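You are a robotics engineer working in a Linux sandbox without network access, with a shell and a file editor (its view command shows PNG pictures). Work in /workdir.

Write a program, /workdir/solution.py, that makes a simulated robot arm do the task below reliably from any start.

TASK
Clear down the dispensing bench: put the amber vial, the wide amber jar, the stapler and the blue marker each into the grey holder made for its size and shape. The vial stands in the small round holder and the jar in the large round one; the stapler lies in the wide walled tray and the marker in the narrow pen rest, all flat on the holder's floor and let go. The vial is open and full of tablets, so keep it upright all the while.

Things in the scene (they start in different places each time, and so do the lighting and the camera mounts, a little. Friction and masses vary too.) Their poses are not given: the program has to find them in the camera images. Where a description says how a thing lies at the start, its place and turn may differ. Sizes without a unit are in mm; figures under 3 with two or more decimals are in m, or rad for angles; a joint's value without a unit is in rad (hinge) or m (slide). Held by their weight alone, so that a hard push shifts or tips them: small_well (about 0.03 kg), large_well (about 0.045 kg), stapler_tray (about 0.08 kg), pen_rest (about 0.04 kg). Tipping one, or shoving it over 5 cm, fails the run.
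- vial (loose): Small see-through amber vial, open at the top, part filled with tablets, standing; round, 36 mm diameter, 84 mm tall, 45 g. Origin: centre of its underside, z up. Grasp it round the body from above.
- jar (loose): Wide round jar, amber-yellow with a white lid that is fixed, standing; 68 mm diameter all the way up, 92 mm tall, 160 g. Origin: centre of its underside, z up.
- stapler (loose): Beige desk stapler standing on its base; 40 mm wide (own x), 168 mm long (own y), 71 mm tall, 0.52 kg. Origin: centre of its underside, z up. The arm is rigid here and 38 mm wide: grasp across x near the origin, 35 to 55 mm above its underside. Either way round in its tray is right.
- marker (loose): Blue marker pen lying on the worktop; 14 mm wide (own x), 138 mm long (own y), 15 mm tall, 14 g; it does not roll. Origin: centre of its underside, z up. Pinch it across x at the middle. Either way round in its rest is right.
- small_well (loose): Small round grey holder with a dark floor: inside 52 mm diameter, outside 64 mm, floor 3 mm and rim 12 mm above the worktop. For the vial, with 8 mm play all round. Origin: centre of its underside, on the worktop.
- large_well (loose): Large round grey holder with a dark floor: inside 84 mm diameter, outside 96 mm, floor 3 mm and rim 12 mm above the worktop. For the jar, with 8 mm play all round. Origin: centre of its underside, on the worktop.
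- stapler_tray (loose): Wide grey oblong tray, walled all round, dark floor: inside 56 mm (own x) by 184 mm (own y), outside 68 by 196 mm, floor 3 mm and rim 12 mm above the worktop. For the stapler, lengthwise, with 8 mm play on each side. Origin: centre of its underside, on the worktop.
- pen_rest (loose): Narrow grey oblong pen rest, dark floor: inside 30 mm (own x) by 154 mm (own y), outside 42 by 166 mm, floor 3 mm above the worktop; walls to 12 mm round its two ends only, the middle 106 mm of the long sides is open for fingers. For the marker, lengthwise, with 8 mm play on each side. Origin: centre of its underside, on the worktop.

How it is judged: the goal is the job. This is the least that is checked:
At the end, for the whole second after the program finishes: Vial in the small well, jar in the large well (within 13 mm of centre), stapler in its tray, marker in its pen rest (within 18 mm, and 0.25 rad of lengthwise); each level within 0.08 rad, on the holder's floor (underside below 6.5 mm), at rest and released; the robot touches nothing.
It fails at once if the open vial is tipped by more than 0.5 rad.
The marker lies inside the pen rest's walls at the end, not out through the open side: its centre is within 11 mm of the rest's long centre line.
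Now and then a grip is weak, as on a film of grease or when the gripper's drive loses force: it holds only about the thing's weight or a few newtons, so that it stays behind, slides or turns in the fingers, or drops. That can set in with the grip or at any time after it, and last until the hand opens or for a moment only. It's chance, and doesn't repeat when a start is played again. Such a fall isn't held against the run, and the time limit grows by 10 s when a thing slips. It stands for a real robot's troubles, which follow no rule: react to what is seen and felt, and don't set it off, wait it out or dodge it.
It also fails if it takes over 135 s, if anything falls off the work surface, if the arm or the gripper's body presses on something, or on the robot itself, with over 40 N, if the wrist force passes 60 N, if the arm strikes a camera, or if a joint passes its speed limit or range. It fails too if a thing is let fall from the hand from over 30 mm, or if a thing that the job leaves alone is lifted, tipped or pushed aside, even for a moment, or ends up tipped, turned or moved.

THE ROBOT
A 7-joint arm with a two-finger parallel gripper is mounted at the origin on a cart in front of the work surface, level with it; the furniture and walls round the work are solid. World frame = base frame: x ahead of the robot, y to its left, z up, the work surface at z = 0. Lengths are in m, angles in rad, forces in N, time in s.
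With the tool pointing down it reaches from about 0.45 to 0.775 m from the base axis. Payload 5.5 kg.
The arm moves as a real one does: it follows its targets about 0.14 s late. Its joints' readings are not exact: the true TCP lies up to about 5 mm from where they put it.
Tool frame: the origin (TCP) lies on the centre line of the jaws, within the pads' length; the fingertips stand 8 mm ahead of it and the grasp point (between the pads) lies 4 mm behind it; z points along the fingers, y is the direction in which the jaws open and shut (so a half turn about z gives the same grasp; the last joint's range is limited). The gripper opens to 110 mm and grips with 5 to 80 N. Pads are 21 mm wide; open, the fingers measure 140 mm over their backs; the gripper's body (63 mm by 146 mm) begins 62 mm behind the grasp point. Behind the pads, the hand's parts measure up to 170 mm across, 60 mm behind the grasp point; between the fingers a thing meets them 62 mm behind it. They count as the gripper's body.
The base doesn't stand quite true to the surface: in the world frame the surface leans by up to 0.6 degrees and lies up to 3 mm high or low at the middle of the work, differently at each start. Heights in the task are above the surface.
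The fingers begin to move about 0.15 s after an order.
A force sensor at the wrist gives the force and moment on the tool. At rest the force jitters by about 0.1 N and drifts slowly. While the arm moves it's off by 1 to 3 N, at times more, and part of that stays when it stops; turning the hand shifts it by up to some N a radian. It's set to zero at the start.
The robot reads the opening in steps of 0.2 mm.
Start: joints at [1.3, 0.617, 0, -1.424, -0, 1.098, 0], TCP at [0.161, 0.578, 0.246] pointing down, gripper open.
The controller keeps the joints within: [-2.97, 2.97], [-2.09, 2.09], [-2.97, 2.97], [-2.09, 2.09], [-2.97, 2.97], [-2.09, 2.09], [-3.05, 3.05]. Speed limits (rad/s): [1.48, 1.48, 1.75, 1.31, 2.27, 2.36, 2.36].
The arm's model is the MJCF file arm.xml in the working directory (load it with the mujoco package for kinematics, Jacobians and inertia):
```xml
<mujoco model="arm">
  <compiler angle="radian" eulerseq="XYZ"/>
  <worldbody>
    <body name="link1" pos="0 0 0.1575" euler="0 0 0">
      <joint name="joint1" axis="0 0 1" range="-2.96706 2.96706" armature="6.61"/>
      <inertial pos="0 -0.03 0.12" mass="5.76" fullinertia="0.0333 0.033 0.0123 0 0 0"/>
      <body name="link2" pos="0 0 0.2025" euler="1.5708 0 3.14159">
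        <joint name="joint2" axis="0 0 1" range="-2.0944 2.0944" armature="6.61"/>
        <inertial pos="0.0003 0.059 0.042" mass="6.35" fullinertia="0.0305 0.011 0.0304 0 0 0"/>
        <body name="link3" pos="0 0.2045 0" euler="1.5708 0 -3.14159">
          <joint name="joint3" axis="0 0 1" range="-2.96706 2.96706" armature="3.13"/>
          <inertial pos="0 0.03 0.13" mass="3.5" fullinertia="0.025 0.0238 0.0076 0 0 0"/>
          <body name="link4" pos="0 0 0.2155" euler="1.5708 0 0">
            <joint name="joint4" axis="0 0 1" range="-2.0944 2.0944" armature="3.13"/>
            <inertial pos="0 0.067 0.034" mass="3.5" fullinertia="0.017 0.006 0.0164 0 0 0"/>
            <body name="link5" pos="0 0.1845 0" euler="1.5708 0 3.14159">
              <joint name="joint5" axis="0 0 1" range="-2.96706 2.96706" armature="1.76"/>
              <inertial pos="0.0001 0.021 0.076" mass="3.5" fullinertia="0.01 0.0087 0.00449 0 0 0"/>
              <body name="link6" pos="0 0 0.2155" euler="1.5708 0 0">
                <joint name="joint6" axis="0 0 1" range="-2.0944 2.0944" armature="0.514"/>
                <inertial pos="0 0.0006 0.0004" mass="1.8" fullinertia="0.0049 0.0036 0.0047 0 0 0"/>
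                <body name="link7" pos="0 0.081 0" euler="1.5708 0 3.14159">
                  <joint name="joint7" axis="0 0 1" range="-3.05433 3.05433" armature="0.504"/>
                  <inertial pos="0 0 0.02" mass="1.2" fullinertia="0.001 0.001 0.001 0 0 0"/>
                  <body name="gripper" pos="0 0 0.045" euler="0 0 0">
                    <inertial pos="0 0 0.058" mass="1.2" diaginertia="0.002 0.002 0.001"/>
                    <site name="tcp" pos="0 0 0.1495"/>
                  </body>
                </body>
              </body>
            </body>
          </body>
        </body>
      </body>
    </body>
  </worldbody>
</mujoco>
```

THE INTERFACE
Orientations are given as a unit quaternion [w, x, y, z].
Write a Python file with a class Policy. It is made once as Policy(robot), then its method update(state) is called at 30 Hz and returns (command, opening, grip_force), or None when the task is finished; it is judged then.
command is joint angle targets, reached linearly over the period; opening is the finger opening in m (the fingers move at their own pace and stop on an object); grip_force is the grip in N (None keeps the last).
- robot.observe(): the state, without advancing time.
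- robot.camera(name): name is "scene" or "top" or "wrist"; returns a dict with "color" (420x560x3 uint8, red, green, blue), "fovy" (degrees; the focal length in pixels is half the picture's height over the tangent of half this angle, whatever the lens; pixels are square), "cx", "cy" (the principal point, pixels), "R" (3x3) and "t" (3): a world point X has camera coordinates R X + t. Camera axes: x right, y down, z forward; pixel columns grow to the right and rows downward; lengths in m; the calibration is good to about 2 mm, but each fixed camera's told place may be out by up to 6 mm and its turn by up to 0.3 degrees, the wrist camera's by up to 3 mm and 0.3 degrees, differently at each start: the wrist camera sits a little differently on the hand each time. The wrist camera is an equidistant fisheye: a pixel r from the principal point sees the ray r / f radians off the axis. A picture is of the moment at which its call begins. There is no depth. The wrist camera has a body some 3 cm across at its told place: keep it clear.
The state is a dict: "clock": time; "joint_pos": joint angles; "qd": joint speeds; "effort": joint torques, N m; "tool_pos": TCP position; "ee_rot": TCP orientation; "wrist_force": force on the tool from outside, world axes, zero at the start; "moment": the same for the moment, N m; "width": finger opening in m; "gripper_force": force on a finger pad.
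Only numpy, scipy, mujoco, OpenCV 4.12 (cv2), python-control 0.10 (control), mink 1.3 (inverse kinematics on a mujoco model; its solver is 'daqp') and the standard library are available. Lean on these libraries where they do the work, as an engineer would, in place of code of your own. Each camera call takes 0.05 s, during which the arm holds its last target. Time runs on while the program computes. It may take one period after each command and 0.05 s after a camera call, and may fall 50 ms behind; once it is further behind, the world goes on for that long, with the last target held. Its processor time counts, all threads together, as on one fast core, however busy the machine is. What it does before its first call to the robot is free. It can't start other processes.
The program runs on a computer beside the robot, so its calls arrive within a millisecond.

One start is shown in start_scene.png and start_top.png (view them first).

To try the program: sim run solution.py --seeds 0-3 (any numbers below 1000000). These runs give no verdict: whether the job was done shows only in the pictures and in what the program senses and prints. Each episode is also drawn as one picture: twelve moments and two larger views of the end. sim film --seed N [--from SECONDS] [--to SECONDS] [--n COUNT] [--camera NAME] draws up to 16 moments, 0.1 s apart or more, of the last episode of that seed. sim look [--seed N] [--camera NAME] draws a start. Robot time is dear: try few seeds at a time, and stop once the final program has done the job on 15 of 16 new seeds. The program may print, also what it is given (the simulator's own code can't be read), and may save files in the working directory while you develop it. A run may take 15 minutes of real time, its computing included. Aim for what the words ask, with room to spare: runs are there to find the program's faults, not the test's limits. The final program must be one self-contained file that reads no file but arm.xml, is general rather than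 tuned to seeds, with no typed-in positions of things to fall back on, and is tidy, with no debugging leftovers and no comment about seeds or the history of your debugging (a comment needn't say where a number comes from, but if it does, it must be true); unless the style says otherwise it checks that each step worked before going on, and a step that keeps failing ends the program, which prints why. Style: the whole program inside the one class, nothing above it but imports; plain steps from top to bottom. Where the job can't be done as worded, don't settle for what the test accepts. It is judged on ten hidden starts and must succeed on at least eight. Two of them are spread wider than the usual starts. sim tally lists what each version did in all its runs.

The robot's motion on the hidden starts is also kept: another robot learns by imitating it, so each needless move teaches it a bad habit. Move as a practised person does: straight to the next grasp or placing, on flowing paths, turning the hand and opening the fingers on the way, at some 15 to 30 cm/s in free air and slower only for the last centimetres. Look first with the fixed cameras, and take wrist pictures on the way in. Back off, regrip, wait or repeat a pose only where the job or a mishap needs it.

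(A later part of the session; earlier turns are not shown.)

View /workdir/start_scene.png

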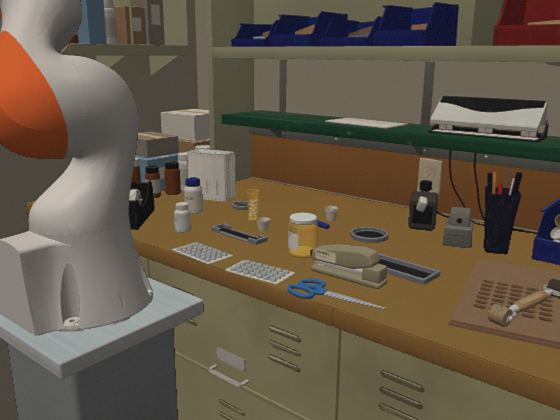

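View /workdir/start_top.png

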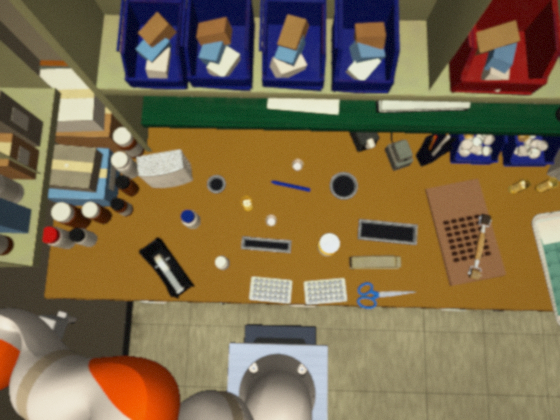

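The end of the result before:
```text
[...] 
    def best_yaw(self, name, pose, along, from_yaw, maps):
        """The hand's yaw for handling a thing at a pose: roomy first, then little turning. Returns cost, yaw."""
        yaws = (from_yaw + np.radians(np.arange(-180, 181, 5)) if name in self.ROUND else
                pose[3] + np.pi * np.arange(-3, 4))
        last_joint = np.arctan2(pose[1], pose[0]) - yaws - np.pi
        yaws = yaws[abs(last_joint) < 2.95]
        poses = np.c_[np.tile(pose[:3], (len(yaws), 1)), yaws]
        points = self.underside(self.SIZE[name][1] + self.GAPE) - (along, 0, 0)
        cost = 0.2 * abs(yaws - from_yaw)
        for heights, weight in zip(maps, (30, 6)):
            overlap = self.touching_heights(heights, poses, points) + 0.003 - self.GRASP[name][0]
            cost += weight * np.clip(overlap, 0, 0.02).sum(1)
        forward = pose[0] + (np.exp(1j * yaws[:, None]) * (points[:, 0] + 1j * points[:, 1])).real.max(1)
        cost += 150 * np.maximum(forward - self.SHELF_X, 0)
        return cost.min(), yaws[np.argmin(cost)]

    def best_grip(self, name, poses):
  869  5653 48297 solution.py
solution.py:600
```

```bash
cd /workdir; PYTHONPATH=dev python - <<'E'
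from ed import *
between('        self.clutter_origin = None','        self.script =','''        self.clutter = None         # height map of all that is not part of the job
        self.clutter_origin = None  # the holders' middle as the top camera gave it
        self.mount_error = None     # of the wrist camera, in its own axes
        self.todo = []
        self.held = None
        self.gripped_at = None      # the hand's pose when it closed
        self.grip = np.zeros(5)     # the thing's pose in the hand
        self.slip = np.zeros(5)     # how that has changed since
        self.first_seen = None      # how the thing looked to sit in the hand when it was gripped
        self.unchecked = None       # let go, but not yet seen to be in its holder
        self.state = self.hand = self.velocity = None
        self.pushes = []            # recent upward forces on the hand
        self.target = None          # the hand's commanded pose
        self.step = np.zeros(5)     # the target's last move
        self.aloft = False          # whether the present move has gained its height
        self.effort = 0.0           # the fastest joint's share of its speed limit
        self.opening, self.force = 0.11, 20
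''')
between('                if self.aloft and self.step[2] < 0 and','            yield from self.ease_off(0.0003)','''                touched = self.push() > (2.5 if to_go < 0.005 else 8)
                sinking = self.aloft and self.step[2] < 0
                if sinking and (touched or self.hand[2] < self.pose[holder][2] + lowest):
                    break
''')
rep('''            points = np.vstack([points, self.to_world(self.grip, below)])
''','''            points = np.vstack([points, self.to_world(self.grip, below)])
        else:                       # the fingers may open on the way
            points = np.vstack([points, self.underside(self.SIZE["jar"][1] + self.GAPE)])
''')
rep('''            self.arm.integrate_inplace(mink.solve_ik(self.arm, [self.tool_task, self.elbow_task], 1.0, "daqp", 1e-6), 1.0)''','''            move = mink.solve_ik(self.arm, [self.tool_task, self.elbow_task], 1.0, "daqp", 1e-6)
            self.arm.integrate_inplace(move, 1.0)''')
rep("and, last, how late a wrist picture is through its exposure.","and, last, the lag that motion blur gives a wrist picture.")
save()
E
sim run solution.py --seeds 5000-5015 | tee dev/final.txt | grep -v drawn | sed 's/(forces.*limit)//'
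python - <<'E'
import cv2,numpy as np,re
I=[]
for s,p in re.findall(r'seed (\d+) drawn, picture: (\S+)',open('dev/final.txt').read()):
    im=cv2.imread(p)[790:1000,740:1110];im=cv2.resize(im,None,fx=1.3,fy=1.3,interpolation=cv2.INTER_CUBIC);cv2.putText(im,s,(5,20),0,.6,(0,255,0),2);I.append(im)
cv2.imwrite('/tmp/a.png',np.vstack([np.hstack(I[i:i+4]) for i in range(0,16,4)]))
E
```

View /tmp/a.png

```text
seed 5000: ran (26.46 s, 0.66 s of it while the program computed)
  peaks : {'wrist_N': 34.15, 'joint_speed': 0.44}
  printed:
    Done: each of the four things was seen seated in its holder.
seed 5001: ran (26.39 s, 0.62 s of it while the program computed)
  peaks : {'wrist_N': 18.01, 'joint_speed': 0.66}
  printed:
    Done: each of the four things was seen seated in its holder.
seed 5002: ran (26.79 s, 0.62 s of it while the program computed)
  peaks : {'wrist_N': 23.1, 'joint_speed': 0.37}
  printed:
    Done: each of the four things was seen seated in its holder.
seed 5003: ran (25.97 s, 0.6 s of it while the program computed)
  peaks : {'wrist_N': 35.0, 'joint_speed': 0.6}
  printed:
    Done: each of the four things was seen seated in its holder.
seed 5004: ran (25.4 s, 0.67 s of it while the program computed)
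  peaks : {'wrist_N': 22.99, 'joint_speed': 0.7}
  printed:
    Done: each of the four things was seen seated in its holder.
seed 5005: ran (26.9 s, 0.63 s of it while the program computed)
  peaks : {'wrist_N': 25.89, 'joint_speed': 0.63}
  printed:
    Done: each of the four things was seen seated in its holder.
seed 5006: ran (25.24 s, 0.66 s of it while the program computed)
  peaks : {'wrist_N': 20.12, 'joint_speed': 0.56}
  printed:
    Done: each of the four things was seen seated in its holder.
seed 5007: ran (26.6 s, 0.65 s of it while the program computed)
  peaks : {'wrist_N': 17.84, 'joint_speed': 0.62}
  printed:
    Done: each of the four things was seen seated in its holder.
seed 5008: ran (27.43 s, 0.63 s of it while the program computed)
  peaks : {'wrist_N': 28.87, 'joint_speed': 0.49}
  printed:
    Done: each of the four things was seen seated in its holder.
seed 5009: ran (27.87 s, 0.61 s of it while the program computed)
  peaks : {'wrist_N': 27.52, 'joint_speed': 0.7}
  printed:
    The jar slipped out of the fingers.
    Done: each of the four things was seen seated in its holder.
seed 5010: ran (27.77 s, 0.63 s of it while the program computed)
  peaks : {'wrist_N': 17.22, 'joint_speed': 0.66}
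  printed:
    Done: each of the four things was seen seated in its holder.
seed 5011: ran (25.85 s, 0.65 s of it while the program computed)
  peaks : {'wrist_N': 17.4, 'joint_speed': 0.62}
  printed:
    Done: each of the four things was seen seated in its holder.
seed 5012: ran (24.26 s, 0.62 s of it while the program computed)
  peaks : {'wrist_N': 21.88, 'joint_speed': 0.68}
  printed:
    Done: each of the four things was seen seated in its holder.
seed 5013: ran (25.78 s, 0.62 s of it while the program computed)
  peaks : {'wrist_N': 17.1, 'joint_speed': 0.62}
  printed:
    The stapler has swung in the fingers.
    Done: each of the four things was seen seated in its holder.
seed 5014: ran (25.47 s, 0.66 s of it while the program computed)
  peaks : {'wrist_N': 19.24, 'joint_speed': 0.68}
  printed:
    Done: each of the four things was seen seated in its holder.
seed 5015: ran (26.88 s, 0.63 s of it while the program computed)
  peaks : {'wrist_N': 19.67, 'joint_speed': 0.68}
  printed:
    Done: each of the four things was seen seated in its holder.
16 run
```

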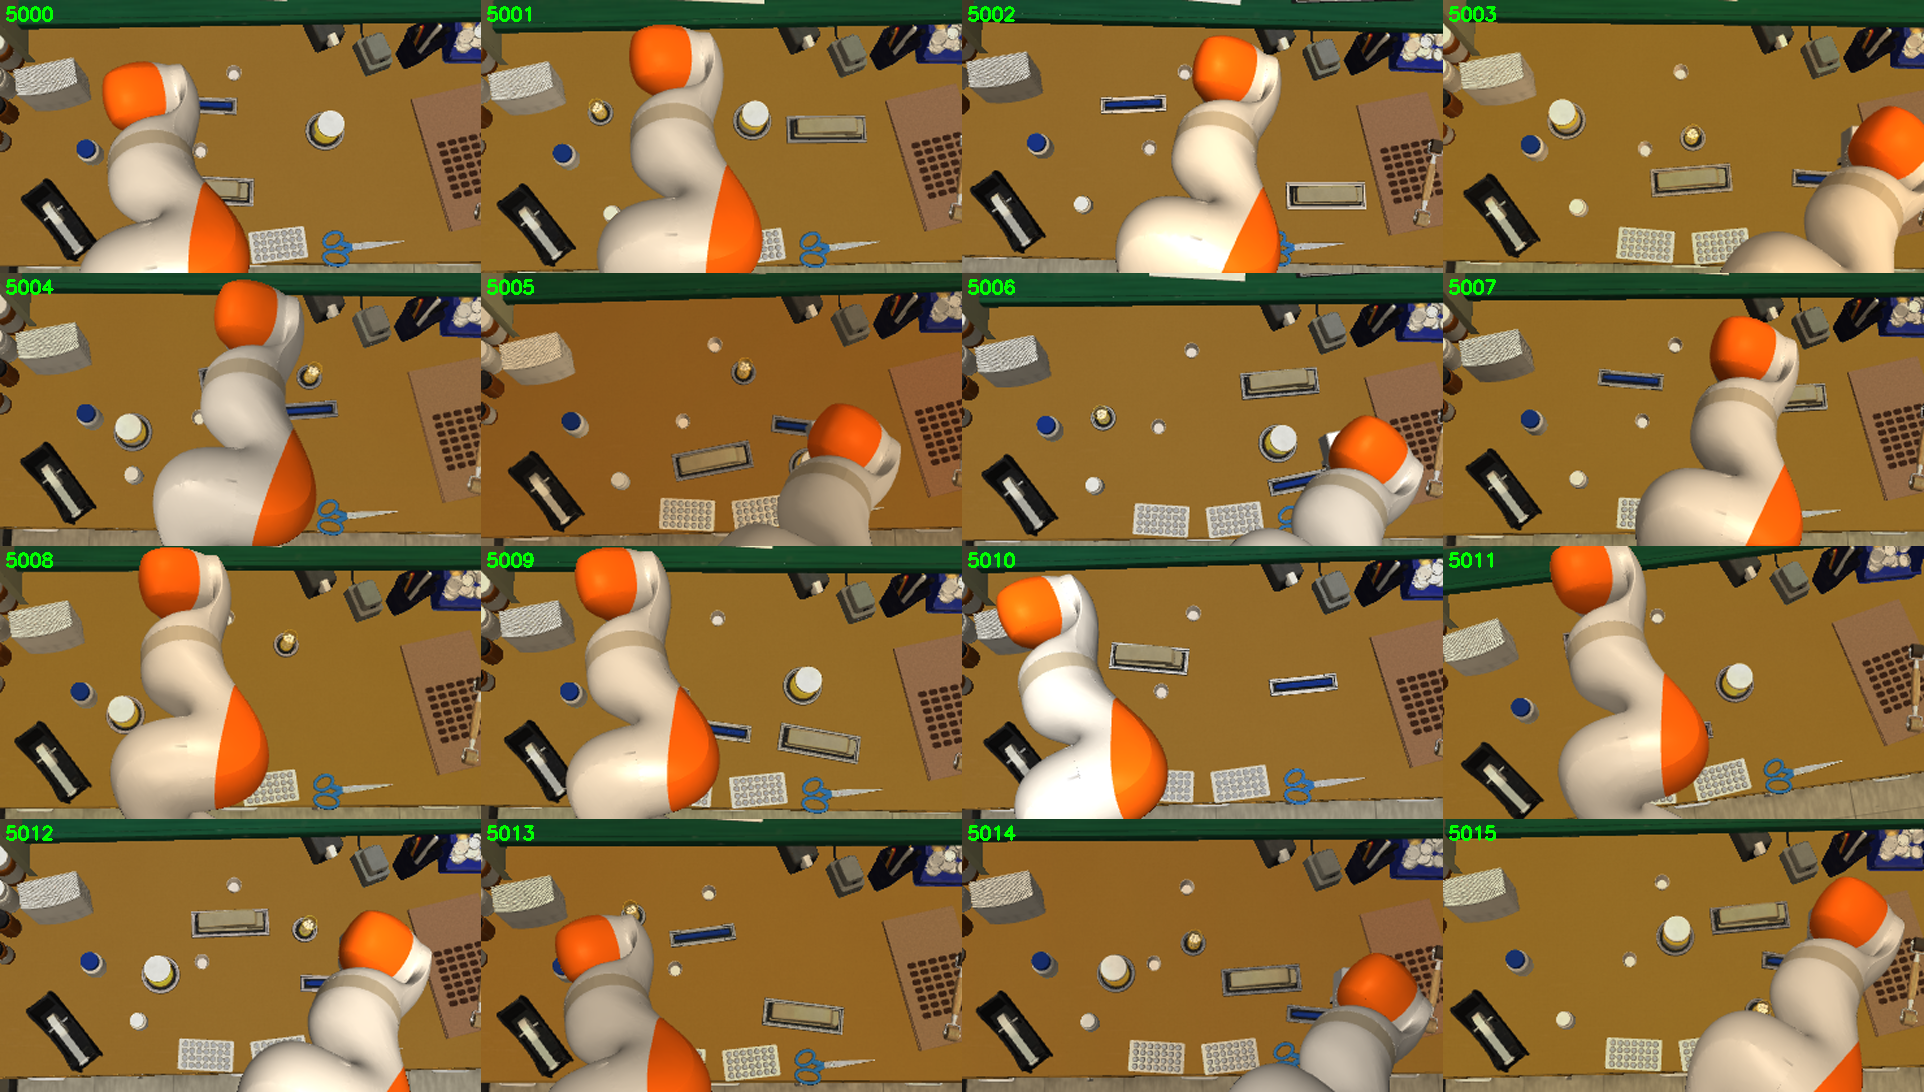

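```bash
cd /workdir; python - <<'E'
import cv2,numpy as np,re,subprocess
I=[]
for s,t in re.findall(r'seed (\d+): ran \(([\d.]+)',open('dev/final.txt').read()):
    o=subprocess.run(f'sim film --seed {s} --from {float(t)-.15} --to {t} --n 1 --camera scene',shell=True,capture_output=True,text=True).stdout
    im=cv2.imread(o.split()[-1]);h,w=im.shape[:2]
    im=cv2.resize(im[int(.36*h):int(.76*h),int(.26*w):int(.86*w)],(600,300),interpolation=cv2.INTER_CUBIC);cv2.putText(im,s,(5,20),0,.6,(0,255,0),2);I.append(im)
print(h,w);I+=[I[0]*0]*2
cv2.imwrite('/tmp/a.png',np.vstack([np.hstack(I[i:i+3]) for i in range(0,18,3)]))
E
cp $(sim film --seed 5013 --from 12 --to 22 --n 16 --camera wrist | awk '{print $2}') /tmp/b.png; sim tally; grep -n -i -e seed -e debug -e 'open(' solution.py; python -m pyflakes solution.py 2>/dev/null
```

View /tmp/a.png

View /tmp/b.png

```text
450 1200
versions 1-5: 18 runs
version 6, dev/logged.py: 8 runs, on seeds 17-24; peak wrist force 43 N, highest fall 4 mm
version 7, dev/injected.py: 1 runs, on seeds 25; peak wrist force 18 N, highest fall 9 mm
version 8, dev/injected.py: 1 runs, on seeds 26; peak wrist force 72 N, highest fall 51 mm
version 9, dev/injected.py: 1 runs, on seeds 27; peak wrist force 7 N, highest fall 21 mm
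version 10, dev/injected.py: 1 runs, on seeds 28; peak wrist force 38 N, highest fall 19 mm
version 11, dev/logged.py: 1 runs, on seeds 26; peak wrist force 65 N, highest fall 0 mm
version 12, dev/logged.py: 1 runs, on seeds 26; peak wrist force 62 N, highest fall 0 mm
version 13, dev/logged.py: 7 runs, on seeds 26,30-35; peak wrist force 25 N, highest fall 0 mm
version 14, dev/injected.py: 1 runs, on seeds 25; peak wrist force 27 N, highest fall 0 mm
version 15, dev/injected.py: 1 runs, on seeds 29; peak wrist force 24 N, highest fall 50 mm
version 16, dev/injected.py: 1 runs, on seeds 36; peak wrist force 28 N, highest fall 0 mm
version 17, solution.py as it stands: 16 runs, on seeds 5000-5015; peak wrist force 35 N, highest fall 0 mm
```

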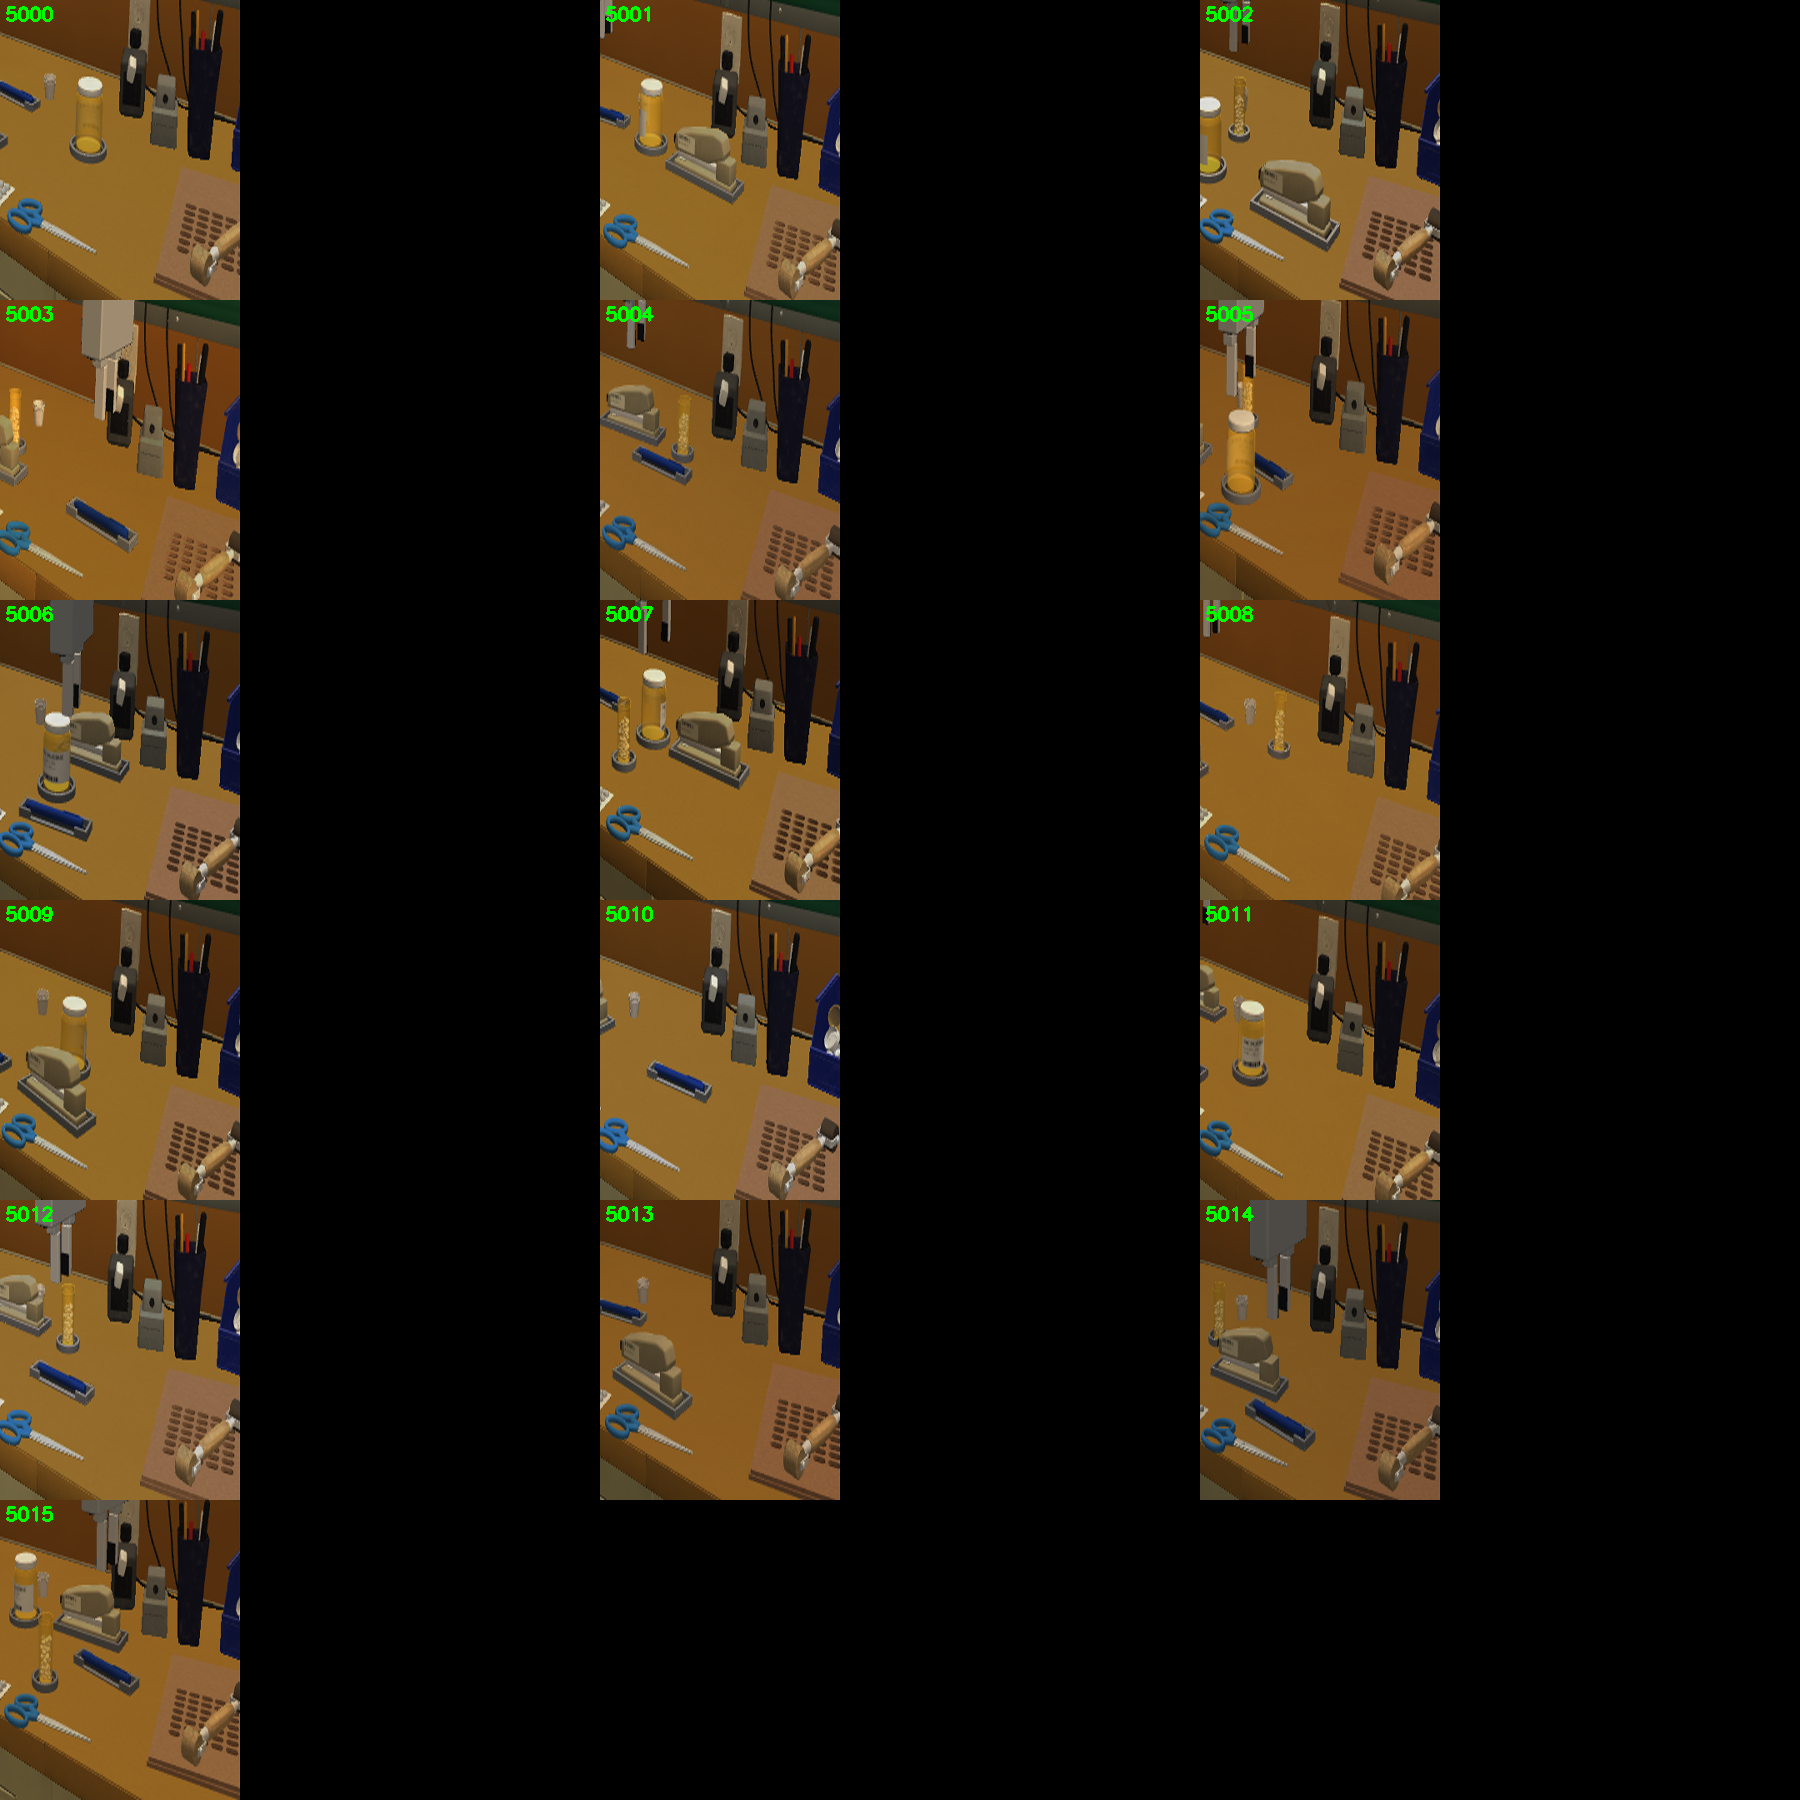

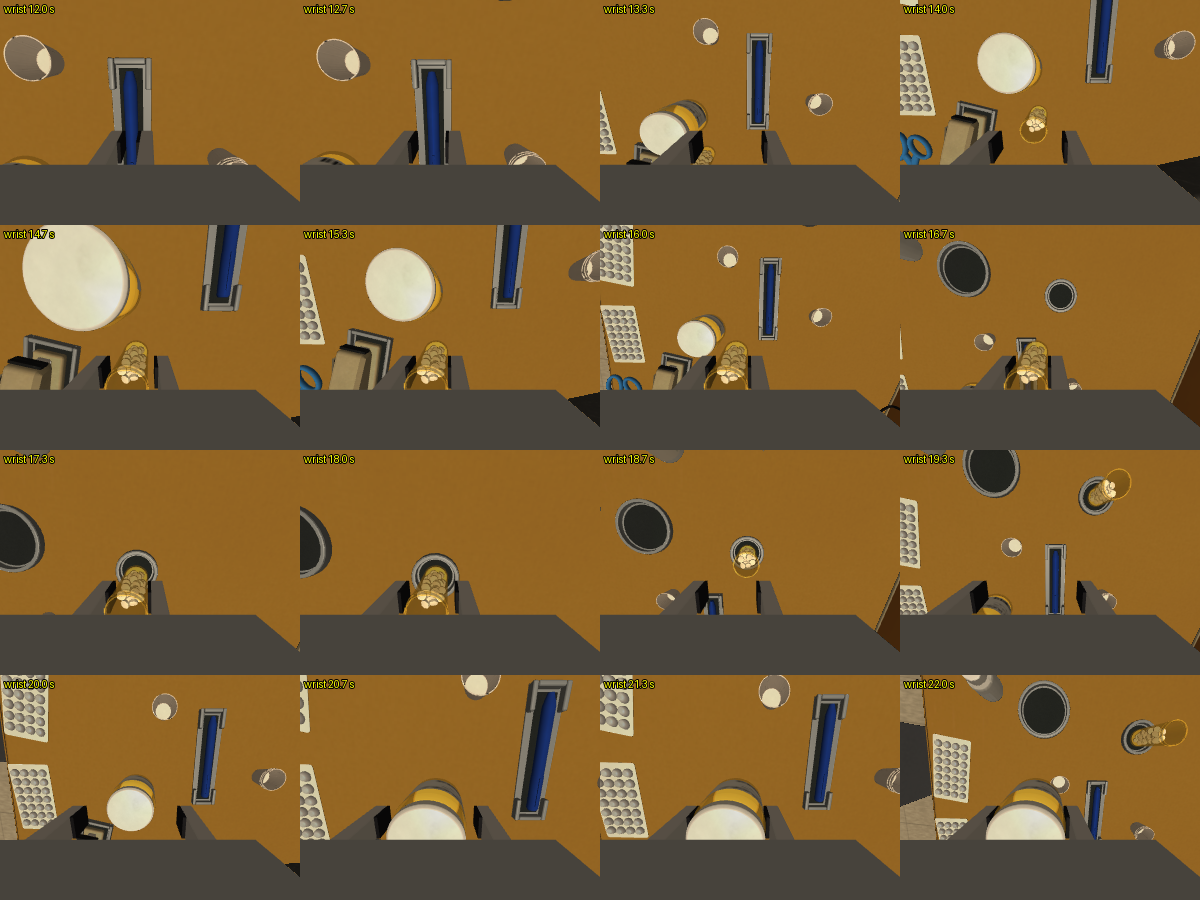

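```bash
cd /workdir; python - <<'E'
import cv2,numpy as np,re,subprocess
I=[]
for s,t in re.findall(r'seed (\d+): ran \(([\d.]+)',open('dev/final.txt').read()):
    o=subprocess.run(f'sim film --seed {s} --from {float(t)-.15} --to {t} --n 1 --camera scene',shell=True,capture_output=True,text=True).stdout
    im=cv2.resize(cv2.imread(o.split()[-1])[165:335,160:500],(600,300),interpolation=cv2.INTER_CUBIC);cv2.putText(im,s,(5,20),0,.6,(0,255,0),2);I.append(im)
I+=[I[0]*0]*2
cv2.imwrite('/tmp/a.png',np.vstack([np.hstack(I[i:i+3]) for i in range(0,18,3)]))
E
cp $(sim film --seed 5013 --from 4.5 --to 8.4 --n 12 --camera wrist | awk '{print $2}') /tmp/b.png
```

View /tmp/a.png

View /tmp/b.png

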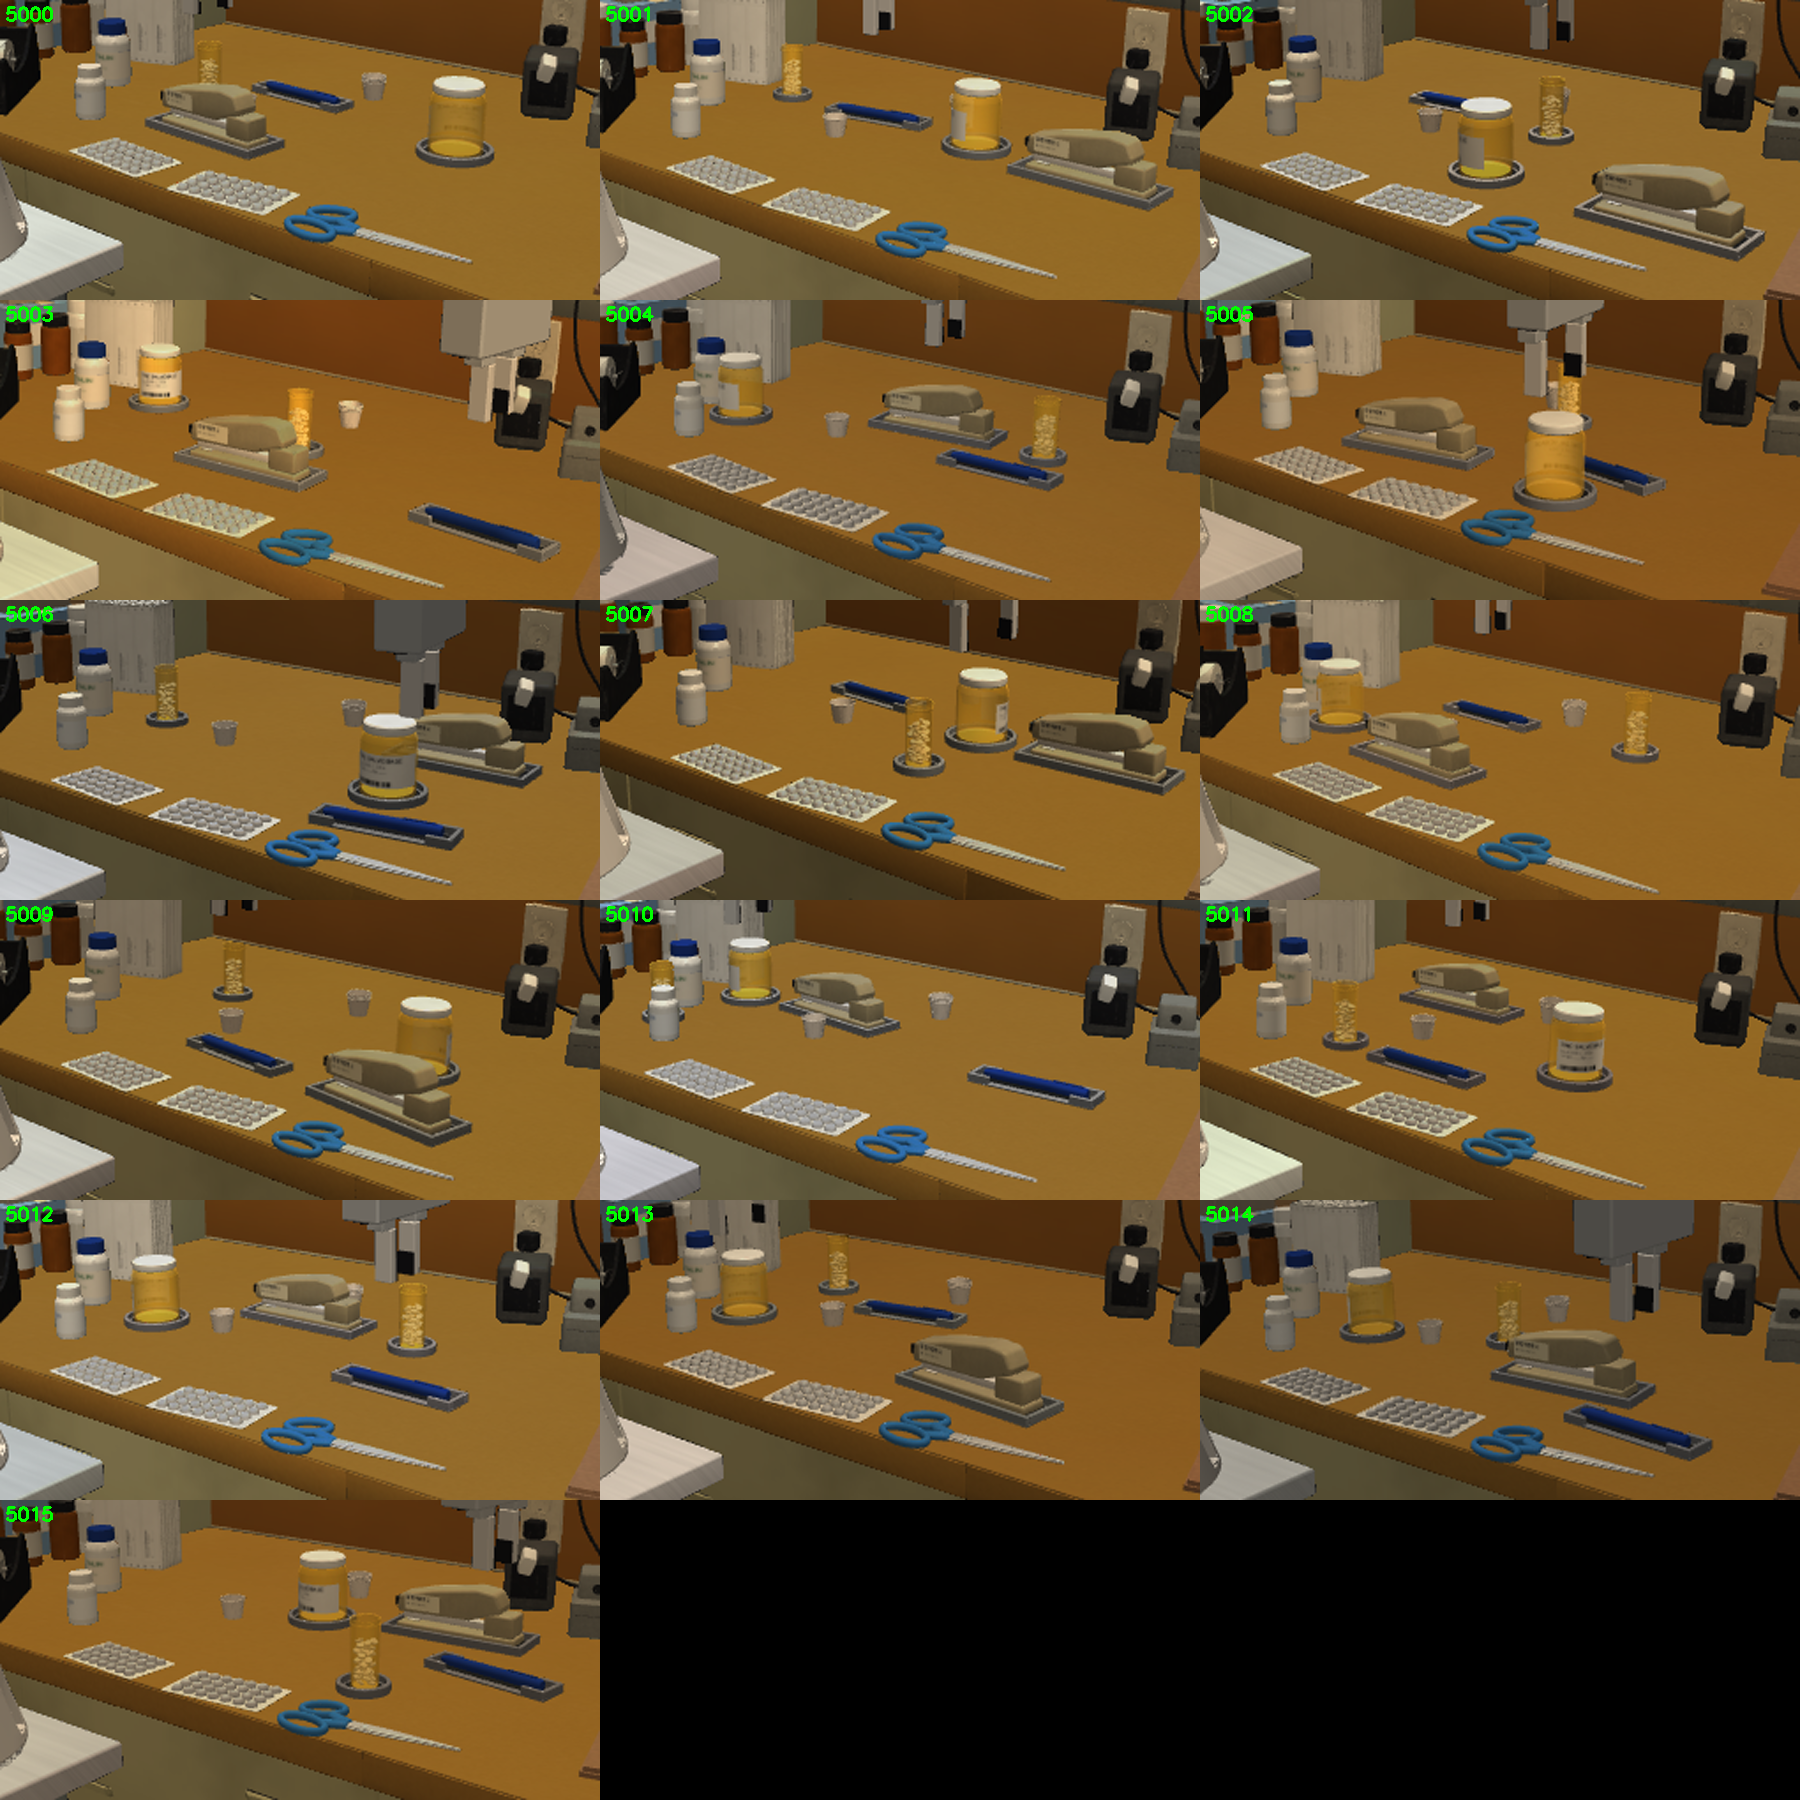

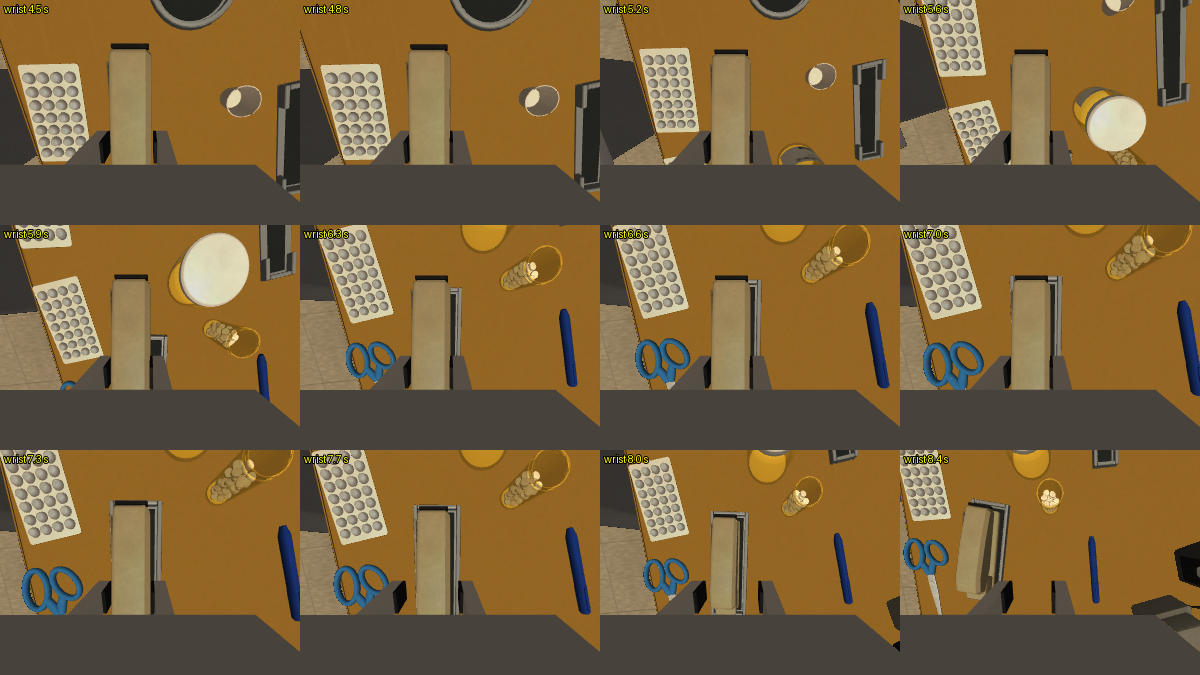

